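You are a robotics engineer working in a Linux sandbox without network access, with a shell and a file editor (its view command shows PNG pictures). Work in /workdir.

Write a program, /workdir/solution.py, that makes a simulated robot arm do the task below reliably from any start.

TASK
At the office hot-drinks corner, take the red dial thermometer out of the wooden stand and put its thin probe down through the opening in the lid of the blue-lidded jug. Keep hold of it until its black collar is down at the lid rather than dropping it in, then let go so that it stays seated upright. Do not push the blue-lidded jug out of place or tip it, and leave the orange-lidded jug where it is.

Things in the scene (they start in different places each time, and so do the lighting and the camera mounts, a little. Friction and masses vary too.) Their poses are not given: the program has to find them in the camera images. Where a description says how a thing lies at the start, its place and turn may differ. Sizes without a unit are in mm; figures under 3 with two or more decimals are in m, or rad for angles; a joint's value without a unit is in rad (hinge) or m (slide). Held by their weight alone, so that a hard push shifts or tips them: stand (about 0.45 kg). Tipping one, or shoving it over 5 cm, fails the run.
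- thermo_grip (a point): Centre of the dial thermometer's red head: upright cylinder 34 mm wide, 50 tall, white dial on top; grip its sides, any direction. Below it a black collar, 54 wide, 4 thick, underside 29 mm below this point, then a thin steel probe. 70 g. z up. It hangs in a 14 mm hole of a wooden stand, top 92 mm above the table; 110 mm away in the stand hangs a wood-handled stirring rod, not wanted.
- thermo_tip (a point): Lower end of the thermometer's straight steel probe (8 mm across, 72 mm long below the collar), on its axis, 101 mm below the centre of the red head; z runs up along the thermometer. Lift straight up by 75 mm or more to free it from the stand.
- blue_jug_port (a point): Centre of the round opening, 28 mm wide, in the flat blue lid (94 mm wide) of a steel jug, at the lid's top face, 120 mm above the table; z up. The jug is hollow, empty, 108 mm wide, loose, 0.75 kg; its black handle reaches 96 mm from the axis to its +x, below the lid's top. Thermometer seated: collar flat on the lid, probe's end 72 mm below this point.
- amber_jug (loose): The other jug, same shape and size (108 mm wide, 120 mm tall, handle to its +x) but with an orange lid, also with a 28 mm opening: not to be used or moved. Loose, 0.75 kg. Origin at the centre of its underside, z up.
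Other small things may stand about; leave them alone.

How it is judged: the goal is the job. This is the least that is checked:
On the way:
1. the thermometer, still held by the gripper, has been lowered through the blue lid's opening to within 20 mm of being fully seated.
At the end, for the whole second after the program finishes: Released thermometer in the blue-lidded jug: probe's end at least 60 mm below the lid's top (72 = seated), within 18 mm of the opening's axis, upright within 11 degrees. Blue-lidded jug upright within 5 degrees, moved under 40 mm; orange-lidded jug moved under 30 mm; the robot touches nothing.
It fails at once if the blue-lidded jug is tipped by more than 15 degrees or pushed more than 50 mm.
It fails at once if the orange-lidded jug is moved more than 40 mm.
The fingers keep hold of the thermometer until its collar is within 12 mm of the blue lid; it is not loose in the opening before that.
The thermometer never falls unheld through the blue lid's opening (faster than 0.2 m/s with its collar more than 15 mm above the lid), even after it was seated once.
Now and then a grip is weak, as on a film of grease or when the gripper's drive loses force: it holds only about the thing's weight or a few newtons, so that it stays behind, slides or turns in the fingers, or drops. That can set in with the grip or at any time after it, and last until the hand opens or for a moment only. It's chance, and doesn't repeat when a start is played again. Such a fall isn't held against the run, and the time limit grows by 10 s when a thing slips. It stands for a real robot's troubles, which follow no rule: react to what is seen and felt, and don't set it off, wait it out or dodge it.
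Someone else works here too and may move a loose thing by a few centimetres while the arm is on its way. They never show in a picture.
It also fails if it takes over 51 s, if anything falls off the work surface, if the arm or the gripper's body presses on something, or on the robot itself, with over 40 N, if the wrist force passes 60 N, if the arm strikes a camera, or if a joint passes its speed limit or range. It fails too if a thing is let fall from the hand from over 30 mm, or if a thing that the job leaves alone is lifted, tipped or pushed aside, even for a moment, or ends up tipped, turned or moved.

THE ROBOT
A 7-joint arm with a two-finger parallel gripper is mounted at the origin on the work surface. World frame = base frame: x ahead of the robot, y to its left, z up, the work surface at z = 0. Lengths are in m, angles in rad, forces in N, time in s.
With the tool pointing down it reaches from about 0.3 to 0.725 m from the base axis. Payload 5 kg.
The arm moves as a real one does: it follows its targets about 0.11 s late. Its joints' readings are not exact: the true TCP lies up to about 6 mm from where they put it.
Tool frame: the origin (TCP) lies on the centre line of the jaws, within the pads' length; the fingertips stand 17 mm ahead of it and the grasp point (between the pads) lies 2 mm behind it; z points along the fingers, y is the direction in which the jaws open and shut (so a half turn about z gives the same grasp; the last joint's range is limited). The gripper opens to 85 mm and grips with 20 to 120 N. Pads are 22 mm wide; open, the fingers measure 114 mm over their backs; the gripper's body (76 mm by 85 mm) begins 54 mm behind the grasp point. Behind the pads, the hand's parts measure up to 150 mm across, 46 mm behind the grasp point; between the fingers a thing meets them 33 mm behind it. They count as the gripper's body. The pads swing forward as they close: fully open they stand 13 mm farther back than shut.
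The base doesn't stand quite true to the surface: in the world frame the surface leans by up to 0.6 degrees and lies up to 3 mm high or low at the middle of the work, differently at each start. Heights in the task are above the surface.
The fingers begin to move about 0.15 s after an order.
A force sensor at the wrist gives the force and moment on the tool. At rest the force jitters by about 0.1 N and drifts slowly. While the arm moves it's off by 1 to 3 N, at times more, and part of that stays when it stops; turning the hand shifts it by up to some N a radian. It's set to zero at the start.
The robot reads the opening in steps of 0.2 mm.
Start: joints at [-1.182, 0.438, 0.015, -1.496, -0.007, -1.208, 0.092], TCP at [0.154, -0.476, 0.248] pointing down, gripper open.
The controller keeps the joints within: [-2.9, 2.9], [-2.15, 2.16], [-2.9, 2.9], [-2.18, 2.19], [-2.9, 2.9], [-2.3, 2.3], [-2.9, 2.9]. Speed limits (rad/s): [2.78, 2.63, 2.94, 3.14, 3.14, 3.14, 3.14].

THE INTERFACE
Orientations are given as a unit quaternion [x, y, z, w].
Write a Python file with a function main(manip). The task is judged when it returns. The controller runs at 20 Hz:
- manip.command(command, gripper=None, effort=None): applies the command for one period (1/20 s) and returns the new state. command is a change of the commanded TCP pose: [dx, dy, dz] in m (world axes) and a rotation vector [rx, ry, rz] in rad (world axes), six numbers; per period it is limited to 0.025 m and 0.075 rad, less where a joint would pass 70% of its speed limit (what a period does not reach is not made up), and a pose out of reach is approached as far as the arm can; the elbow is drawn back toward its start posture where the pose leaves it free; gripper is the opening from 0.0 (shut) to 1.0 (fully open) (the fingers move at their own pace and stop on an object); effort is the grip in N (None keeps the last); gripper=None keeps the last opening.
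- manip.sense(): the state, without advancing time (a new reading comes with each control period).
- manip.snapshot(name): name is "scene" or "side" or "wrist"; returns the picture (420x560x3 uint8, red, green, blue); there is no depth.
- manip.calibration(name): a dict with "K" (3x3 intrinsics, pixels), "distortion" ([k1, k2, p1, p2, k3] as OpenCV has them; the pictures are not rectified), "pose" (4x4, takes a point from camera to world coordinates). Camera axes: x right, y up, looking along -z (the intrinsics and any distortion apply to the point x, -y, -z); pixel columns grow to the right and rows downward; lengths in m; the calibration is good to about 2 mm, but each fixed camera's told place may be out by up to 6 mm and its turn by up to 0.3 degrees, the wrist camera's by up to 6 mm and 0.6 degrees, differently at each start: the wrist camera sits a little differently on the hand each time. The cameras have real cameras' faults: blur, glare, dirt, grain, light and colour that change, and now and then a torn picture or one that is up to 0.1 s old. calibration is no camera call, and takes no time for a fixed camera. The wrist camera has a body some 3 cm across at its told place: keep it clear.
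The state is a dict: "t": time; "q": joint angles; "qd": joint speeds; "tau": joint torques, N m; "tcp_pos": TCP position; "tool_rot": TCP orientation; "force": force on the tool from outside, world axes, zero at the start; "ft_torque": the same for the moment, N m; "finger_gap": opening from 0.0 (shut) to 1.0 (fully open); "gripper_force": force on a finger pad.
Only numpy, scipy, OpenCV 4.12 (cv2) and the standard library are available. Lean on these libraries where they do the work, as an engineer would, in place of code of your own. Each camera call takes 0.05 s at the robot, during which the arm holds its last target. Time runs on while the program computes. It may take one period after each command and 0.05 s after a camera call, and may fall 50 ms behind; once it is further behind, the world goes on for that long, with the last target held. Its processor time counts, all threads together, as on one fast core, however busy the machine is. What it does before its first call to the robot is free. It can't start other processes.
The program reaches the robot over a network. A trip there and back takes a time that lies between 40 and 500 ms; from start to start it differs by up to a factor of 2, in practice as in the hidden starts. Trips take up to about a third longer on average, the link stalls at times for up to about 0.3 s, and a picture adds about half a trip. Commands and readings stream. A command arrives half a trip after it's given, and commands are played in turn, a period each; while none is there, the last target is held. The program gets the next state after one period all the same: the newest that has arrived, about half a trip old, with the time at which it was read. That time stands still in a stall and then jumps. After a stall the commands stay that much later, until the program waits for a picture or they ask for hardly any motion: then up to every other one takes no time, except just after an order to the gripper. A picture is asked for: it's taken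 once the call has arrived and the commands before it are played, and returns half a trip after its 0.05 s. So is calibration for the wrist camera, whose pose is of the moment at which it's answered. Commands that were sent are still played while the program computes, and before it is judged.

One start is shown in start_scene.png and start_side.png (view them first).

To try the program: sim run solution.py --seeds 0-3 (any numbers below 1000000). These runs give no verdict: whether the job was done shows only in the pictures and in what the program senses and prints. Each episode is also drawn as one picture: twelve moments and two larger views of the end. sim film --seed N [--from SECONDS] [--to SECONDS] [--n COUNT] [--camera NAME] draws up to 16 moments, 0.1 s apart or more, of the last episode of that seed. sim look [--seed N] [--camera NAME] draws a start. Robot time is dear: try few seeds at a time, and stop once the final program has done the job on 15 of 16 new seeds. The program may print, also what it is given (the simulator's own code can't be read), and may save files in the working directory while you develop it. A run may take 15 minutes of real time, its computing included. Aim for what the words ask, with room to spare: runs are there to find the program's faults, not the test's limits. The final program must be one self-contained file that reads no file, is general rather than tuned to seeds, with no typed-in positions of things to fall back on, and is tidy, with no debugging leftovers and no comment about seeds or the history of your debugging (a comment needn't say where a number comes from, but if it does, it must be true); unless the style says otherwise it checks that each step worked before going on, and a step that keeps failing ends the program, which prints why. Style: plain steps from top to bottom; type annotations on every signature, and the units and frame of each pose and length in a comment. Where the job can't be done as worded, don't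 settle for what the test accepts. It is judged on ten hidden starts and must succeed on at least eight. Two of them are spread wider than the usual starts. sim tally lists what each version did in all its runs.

View /workdir/start_scene.png

View /workdir/start_side.png

```bash
cd /workdir; ls -la; sim --help; nproc; python3 -c "import cv2,scipy,sys;print(cv2.__version__,scipy.__version__,sys.version)"
```

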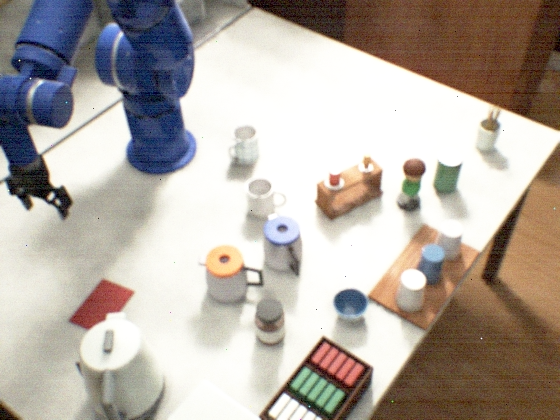

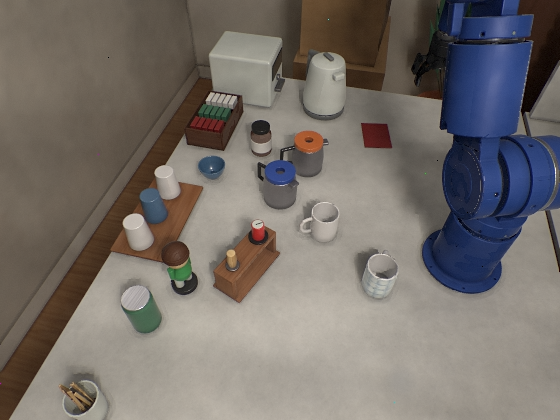

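```text
total 684
drwxr-xr-x  3 agent agent   4096 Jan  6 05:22 .
drwxr-xr-x 23 root  root    4096 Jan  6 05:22 ..
drwxr-xr-x  2 agent agent   4096 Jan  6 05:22 pics
-rw-r--r--  1 agent agent 392231 Jan  1  1970 start_scene.png
-rw-r--r--  1 agent agent 293745 Jan  1  1970 start_side.png
usage: sim [-h] {run,look,film,tally} ...

positional arguments:
  {run,look,film,tally}

options:
  -h, --help            show this help message and exit
4
4.12.0 1.16.1 3.13.15 (main, Aug  5 2026, 12:25:43) [GCC 15.3.0]
```

```bash
cd /workdir; sim run --help; sim look --help; sim film --help; sim tally; ls pics; for s in 1 2 3 4 5 6; do sim look --seed $s; done; sim look --seed 1 --camera wrist; ls pics
```

```text
usage: sim run [-h] [--seeds SEEDS] [--film] program

positional arguments:
  program

options:
  -h, --help     show this help message and exit
  --seeds SEEDS
  --film
usage: sim look [-h] [--seed SEED] [--camera CAMERA]

options:
  -h, --help       show this help message and exit
  --seed SEED
  --camera CAMERA
usage: sim film [-h] [--seed SEED] [--from START] [--to STOP] [--n N]
                [--camera CAMERA]

options:
  -h, --help       show this help message and exit
  --seed SEED
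  --from START
  --to STOP
  --n N
  --camera CAMERA
no runs yet
picture: /workdir/pics/look_1.png
picture: /workdir/pics/look_2.png
picture: /workdir/pics/look_3.png
picture: /workdir/pics/look_4.png
picture: /workdir/pics/look_5.png
picture: /workdir/pics/look_6.png
picture: /workdir/pics/look_7.png
look_1.png
look_2.png
look_3.png
look_4.png
look_5.png
look_6.png
look_7.png
```

```bash
cd /workdir; python3 -c "
import cv2,numpy as np
I=[cv2.imread(f'pics/look_{i}.png') for i in range(1,8)]
print([i.shape for i in I])
cv2.imwrite('m.png',np.vstack([np.hstack(I[0:2]),np.hstack(I[2:4]),np.hstack(I[4:6])]))"
```

View /workdir/m.png

View /workdir/pics/look_7.png

```text
[(420, 560, 3), (420, 560, 3), (420, 560, 3), (420, 560, 3), (420, 560, 3), (420, 560, 3), (420, 560, 3)]
```

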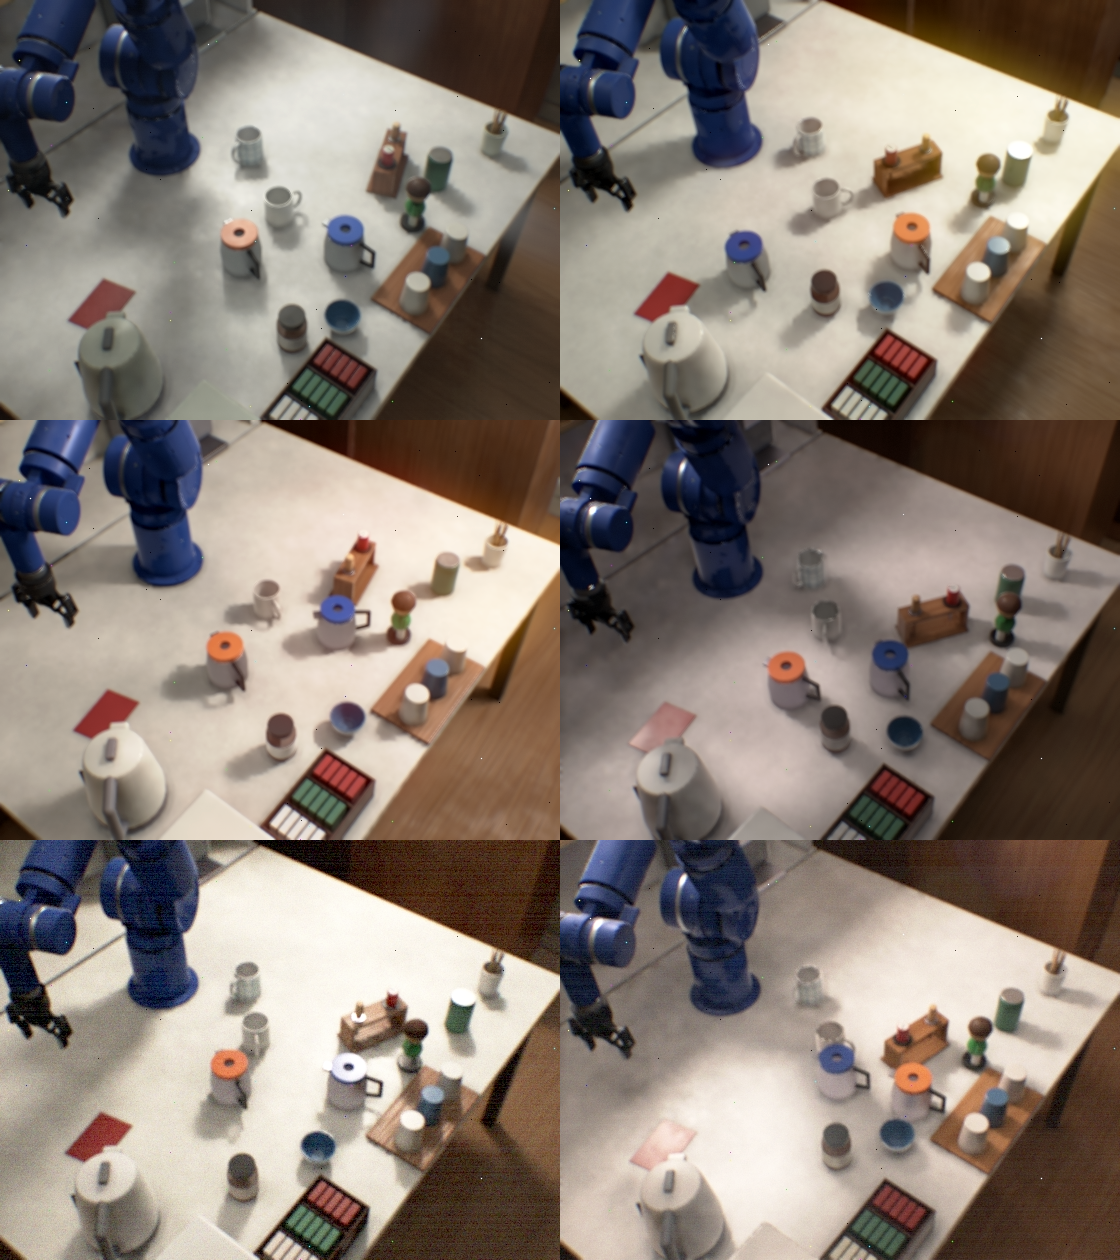

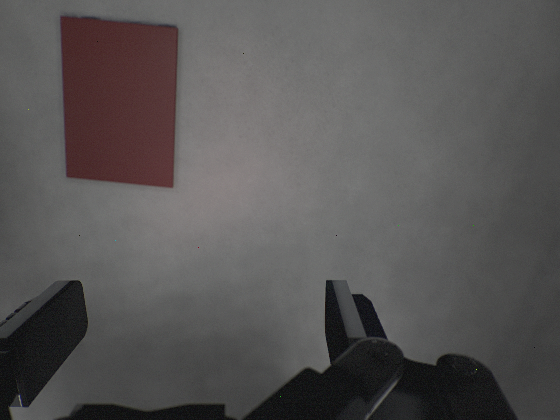

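```bash
cd /workdir; for s in 1 2 3 4 5 6; do sim look --seed $s --camera side; done; python3 -c "
import cv2,numpy as np
I=[cv2.imread(f'pics/look_{i}.png') for i in range(8,14)]
cv2.imwrite('m.png',np.vstack([np.hstack(I[0:2]),np.hstack(I[2:4]),np.hstack(I[4:6])]))"
mkdir -p d; cat > probe.py <<'E'
import numpy as np, cv2, pickle
from scipy.spatial.transform import Rotation as R
np.set_printoptions(precision=4,suppress=True)
def main(m):
    s=m.sense(); print(s)
    for n in ('scene','side','wrist'):
        c=m.calibration(n); print(n,c, m.sense()['t'])
        im=m.snapshot(n); print(m.sense()['t'])
    T=np.eye(4);T[:3,:3]=R.from_quat(s['tool_rot']).as_matrix();T[:3,3]=s['tcp_pos']
    print(T); print(np.linalg.inv(T)@c['pose'])
E
sim run probe.py --seeds 1
```

View /workdir/m.png

```text
picture: /workdir/pics/look_8.png
picture: /workdir/pics/look_9.png
picture: /workdir/pics/look_10.png
picture: /workdir/pics/look_11.png
picture: /workdir/pics/look_12.png
picture: /workdir/pics/look_13.png
seed 1: ran (1.79 s)
  peaks (forces smoothed over 0.04 s; joint_speed as a share of its limit): {'wrist_N': 0.03, 'joint_speed': 0.0}
  printed:
    {'t': 0.0, 'q': array([-1.1817,  0.4381,  0.0151, -1.4968, -0.0067, -1.208 ,  0.0917]), 'qd': array([-0.0008, -0.    ,  0.0009,  0.001 ,  0.0008,  0.0009,  0.0005]), 'tau': array([  0.3359, -70.3445,  -3.1659,  19.0268,  -1.0468,   0.0295,
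             0.0399]), 'tcp_pos': array([ 0.1543, -0.4752,  0.2478]), 'tool_rot': array([ 0.8089, -0.5879, -0.0005, -0.0004]), 'force': array([0., 0., 0.]), 'ft_torque': array([ 0.0034, -0.0078,  0.0023]), 'gripper_force': 0.0, 'finger_gap': 0.9993559718969554}
    scene {'K': array([[665.525,   0.   , 304.35 ],
           [  0.   , 665.525, 200.225],
           [  0.   ,   0.   ,   1.   ]]), 'distortion': array([0.0874, 0.    , 0.    , 0.    , 0.    ]), 'pose': array([[ 0.8035, -0.4294,  0.4124,  1.2585],
           [ 0.5953,  0.5814, -0.5546, -0.9758],
           [-0.0016,  0.6911,  0.7227,  1.3852],
           [ 0.    ,  0.    ,  0.    ,  1.    ]])} 0.0
    0.1167
    side {'K': array([[405.7433,   0.    , 281.18  ],
           [  0.    , 405.8892, 209.5817],
           [  0.    ,   0.    ,   1.    ]]), 'distortion': array([ 0.0087, -0.0566, -0.0003,  0.0001,  0.0376]), 'pose': array([[-0.9818,  0.1411, -0.1273,  0.381 ],
           [-0.1899, -0.7477,  0.6363,  0.7461],
           [-0.0054,  0.6488,  0.7609,  0.9738],
           [ 0.    ,  0.    ,  0.    ,  1.    ]])} 0.1167
    0.25
    wrist {'K': array([[402.7887,   0.    , 281.285 ],
           [  0.    , 402.7013, 206.9975],
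           [  0.    ,   0.    ,   1.    ]]), 'distortion': array([ 0.007 , -0.0472, -0.0008,  0.0008,  0.0321]), 'pose': array([[-0.951 ,  0.2967,  0.0864,  0.1542],
           [-0.309 , -0.9144, -0.2615, -0.5504],
           [ 0.0014, -0.2754,  0.9613,  0.3732],
           [ 0.    ,  0.    ,  0.    ,  1.    ]])} 0.325
    0.4667
    [[ 0.3088 -0.9511 -0.0004  0.1543]
     [-0.9511 -0.3088  0.0012 -0.4752]
     [-0.0013 -0.     -1.      0.2478]
     [ 0.      0.      0.      1.    ]]
    [[ 0.0003  0.9617  0.2742  0.0714]
     [ 1.      0.0001 -0.0015  0.0233]
     [-0.0014  0.2742 -0.9617 -0.1255]
     [ 0.      0.      0.      1.    ]]
1 run
```

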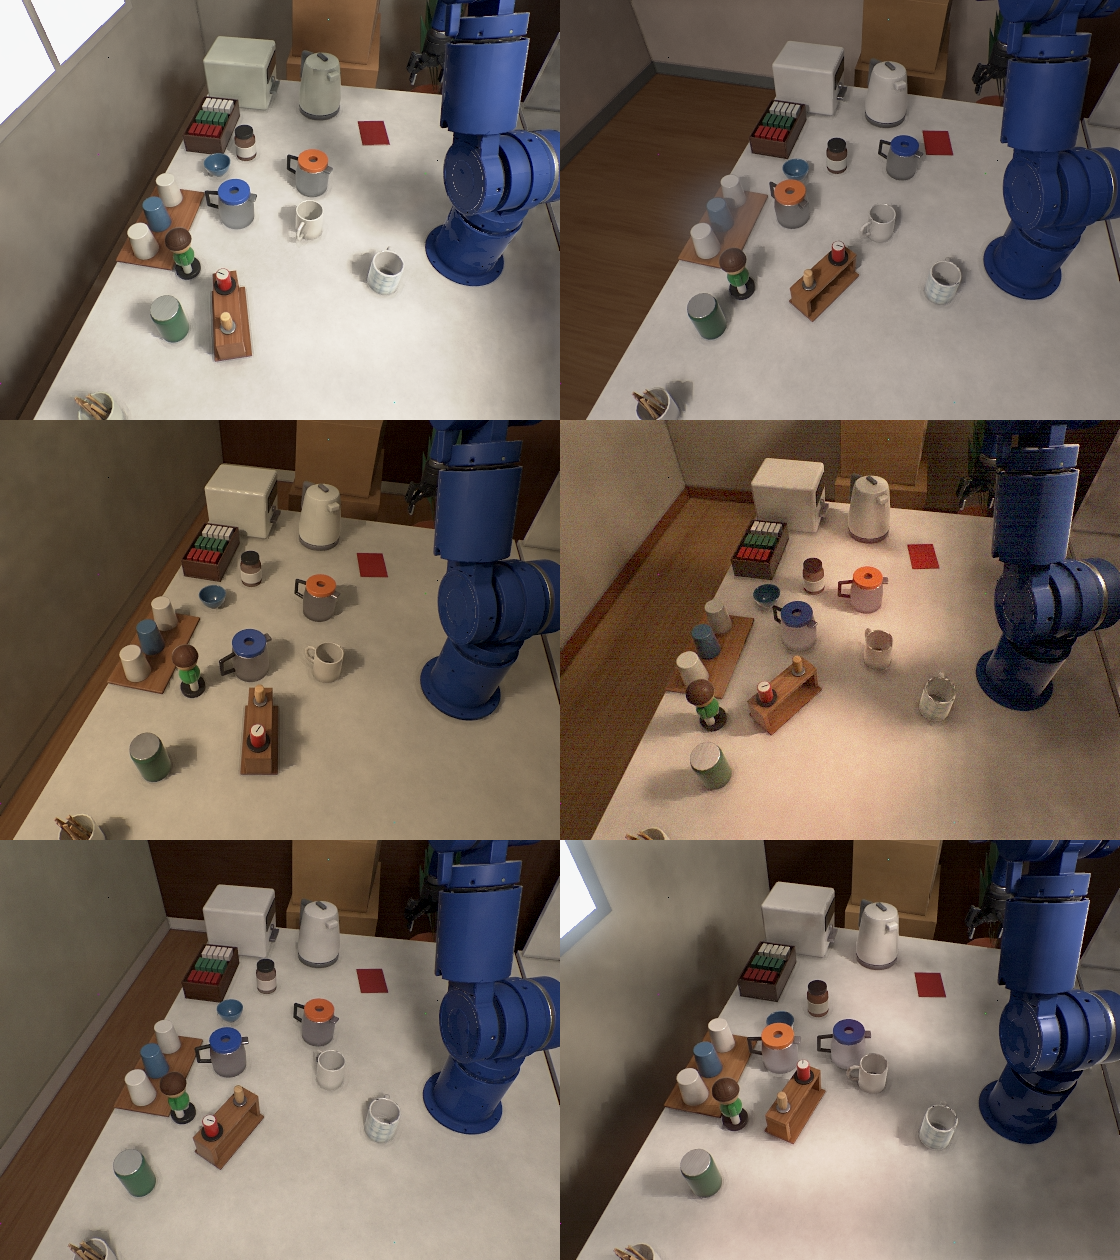

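```bash
cd /workdir; cat > probe.py <<'E'
import numpy as np, cv2, pickle, glob
def main(m):
    d={n:(m.snapshot(n),m.calibration(n)) for n in ('scene','side')}
    pickle.dump(d,open('d/start%02d.pk'%len(glob.glob('d/start*.pk')),'wb'))
E
sim run probe.py --seeds 0-11 | grep -c ran; ls d
cat > t1.py <<'E'
import numpy as np, cv2, pickle, glob
def project(c,P):
    T=c['pose'];p=(P-T[:3,3])@T[:3,:3]*[1,-1,-1]
    return cv2.projectPoints(p.reshape(-1,3),np.zeros(3),np.zeros(3),c['K'],c['distortion'])[0].reshape(P.shape[:-1]+(2,))
xs=np.arange(.2,.85,.002);ys=np.arange(-.45,.5,.002)
G=np.stack(np.meshgrid(xs,ys,indexing='ij'),-1)
out=[]
for f in sorted(glob.glob('d/start*.pk')):
    d=pickle.load(open(f,'rb'));im,c=d['side']
    uv=project(c,np.dstack([G,np.full(G.shape[:2],.12)])).astype('f4')
    out.append(cv2.remap(im,uv,None,cv2.INTER_LINEAR)[...,::-1])
cv2.imwrite('m.png',np.vstack([np.hstack(out[i:i+3]) for i in range(0,12,3)]))
E
python3 t1.py
```

View /workdir/m.png

```text
12
start00.pk
start01.pk
start02.pk
start03.pk
start04.pk
start05.pk
start06.pk
start07.pk
start08.pk
start09.pk
start10.pk
start11.pk
```

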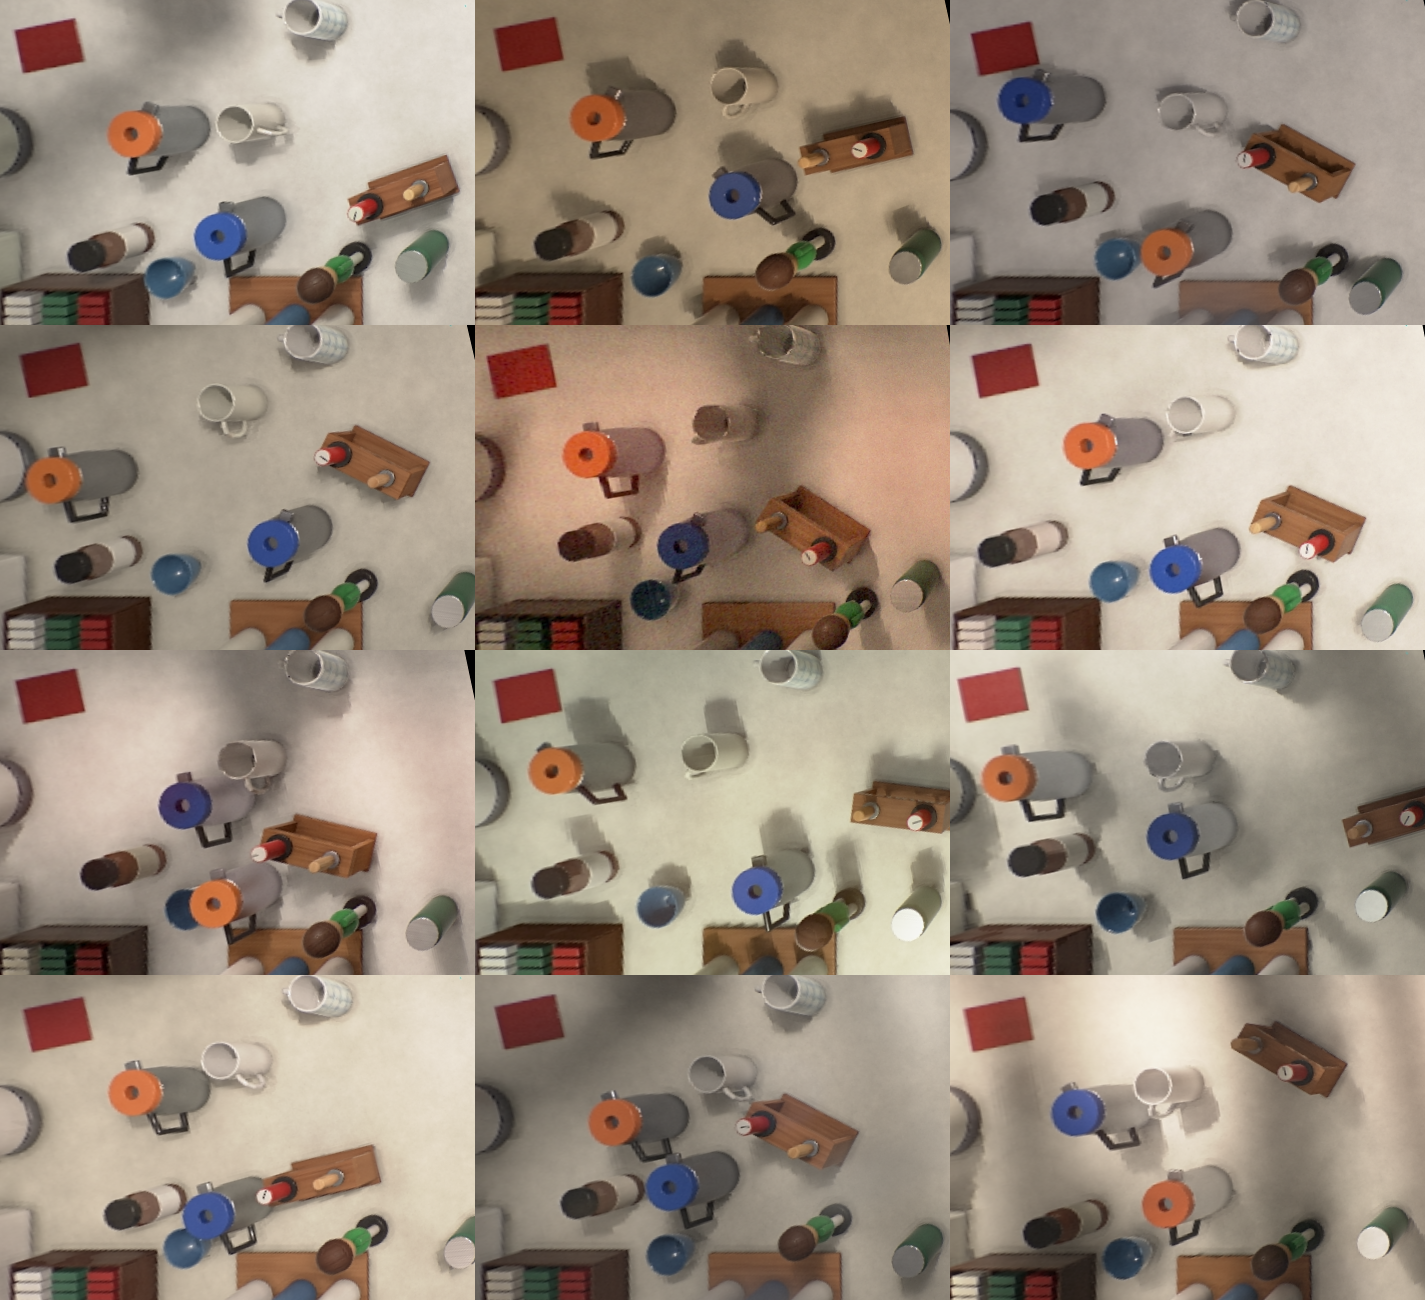

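```bash
cd /workdir; cat > lib.py <<'E'
import numpy as np, cv2
from scipy.spatial.transform import Rotation as R
def project(c,P):
    T=c['pose'];p=(P-T[:3,3])@T[:3,:3]*[1,-1,-1]
    z=np.maximum(p[...,2],1e-3);x=p[...,0]/z;y=p[...,1]/z
    k1,k2,p1,p2,k3=c['distortion'];r2=np.minimum(x*x+y*y,1.5);g=1+r2*(k1+r2*(k2+r2*k3))
    K=c['K']
    return np.stack([K[0,0]*(x*g+2*p1*x*y+p2*(r2+2*x*x))+K[0,2],K[1,1]*(y*g+p1*(r2+2*y*y)+2*p2*x*y)+K[1,2]],-1)
def feats(im):
    f=cv2.medianBlur(im,3).astype('f4')
    s=f[::6,::6].reshape(-1,3);b=s[s.sum(1)>=np.median(s.sum(1))];w=np.median(b,0)
    f=f/w.astype('f4');r,g,b=cv2.split(f);m=np.maximum(np.maximum(r,g),b)+.08
    red=np.clip((r-g-1.2*np.maximum(g-b,0))/m,0,1)
    blue=np.clip((b-np.maximum(g,r)-.5*np.maximum(g-r,0))/m*2,0,1)
    return red,blue,(r+g+b)/3
def top(img,c,xs,ys,z):
    G=np.stack(np.meshgrid(xs,ys,[z],indexing='ij'),-1)[:,:,0]
    return cv2.remap(img,project(c,G).astype('f4'),None,cv2.INTER_LINEAR)
def ring(a,b,st):
    n=int(b/st)+1;r=np.hypot(*np.mgrid[-n:n+1,-n:n+1])*st;k=((r>=a)&(r<=b)).astype('f4');return k/k.sum()
def coarse(im,c):
    st=.003;xs=np.arange(.2,.8,st);ys=np.arange(-.5,.65,st)
    red,blue,gr=feats(im)
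    F=lambda m,z,a,b:cv2.filter2D(top(m,c,xs,ys,z),-1,ring(a,b,st))
    sb=F(blue,.12,.02,.042)-F(blue,.12,0,.01)*.5-F(blue,.12,.056,.066)
    sr=F(red,.112,0,.013)-F(red,.146,0,.011)*.5-F(red,.12,.042,.055)
    out=[]
    for s in (sr,sb):
        i,j=np.unravel_index(s.argmax(),s.shape);v=s[i,j];s=s.copy();cv2.circle(s,(int(j),int(i)),20,0,-1)
        out.append((np.array([xs[i],ys[j]]),v,s.max()))
    return out
E
cat > t2.py <<'E'
from lib import *
import pickle,glob,time
np.set_printoptions(precision=3,suppress=True)
for f in sorted(glob.glob('d/start*.pk')):
    d=pickle.load(open(f,'rb'));t=time.time()
    print(f,*['%s %.2f %.2f |'%o for n in('side','scene') for o in coarse(*d[n])],'%.2f'%(time.time()-t))
E
python3 t2.py
```

```text
d/start00.pk [0.617 0.28 ] 0.53 0.50 | [ 0.671 -0.011] 0.50 0.07 | [ 0.32 -0.5 ] 0.32 0.32 | [ 0.68  -0.026] 0.41 0.07 | 0.09
d/start01.pk [ 0.8   -0.281] 0.57 0.47 | [0.59 0.07] 0.52 0.13 | [0.497 0.322] 0.46 0.45 | [0.596 0.052] 0.54 0.14 | 0.08
d/start02.pk [0.515 0.16 ] 0.57 0.43 | [ 0.401 -0.299] 0.47 0.09 | [ 0.317 -0.494] 0.41 0.27 | [ 0.398 -0.317] 0.61 0.06 | 0.08
d/start03.pk [0.458 0.214] 0.53 0.48 | [0.635 0.094] 0.58 0.12 | [ 0.302 -0.5  ] 0.33 0.28 | [ 0.749 -0.218] 0.12 0.12 | 0.08
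d/start04.pk [ 0.8   -0.266] 0.45 0.44 | [ 0.641 -0.035] 0.55 0.11 | [0.647 0.235] 0.54 0.15 | [ 0.635 -0.041] 0.42 0.12 | 0.09
d/start05.pk [0.641 0.283] 0.50 0.40 | [0.686 0.001] 0.52 0.11 | [0.638 0.271] 0.51 0.49 | [ 0.698 -0.035] 0.12 0.08 | 0.08
d/start06.pk [0.599 0.088] 0.54 0.41 | [ 0.512 -0.083] 0.71 0.14 | [0.599 0.088] 0.42 0.10 | [ 0.512 -0.089] 0.37 0.04 | 0.08
d/start07.pk [ 0.272 -0.407] 0.40 0.36 | [0.68  0.112] 0.69 0.10 | [0.533 0.451] 0.53 0.52 | [0.677 0.109] 0.52 0.09 | 0.08
d/start08.pk [ 0.8  -0.29] 0.45 0.35 | [ 0.572 -0.005] 0.52 0.13 | [0.545 0.466] 0.44 0.42 | [ 0.59  -0.017] 0.49 0.21 | 0.08
d/start09.pk [0.635 0.1  ] 0.55 0.39 | [ 0.68  -0.032] 0.46 0.07 | [ 0.314 -0.491] 0.40 0.39 | [ 0.689 -0.059] 0.14 0.09 | 0.08
d/start10.pk [0.5   0.109] 0.46 0.36 | [ 0.623 -0.056] 0.46 0.08 | [0.509 0.109] 0.34 0.31 | [ 0.638 -0.068] 0.30 0.09 | 0.08
d/start11.pk [ 0.278 -0.416] 0.34 0.33 | [ 0.473 -0.197] 0.56 0.06 | [0.386 0.226] 0.43 0.35 | [ 0.467 -0.212] 0.55 0.04 | 0.08
```

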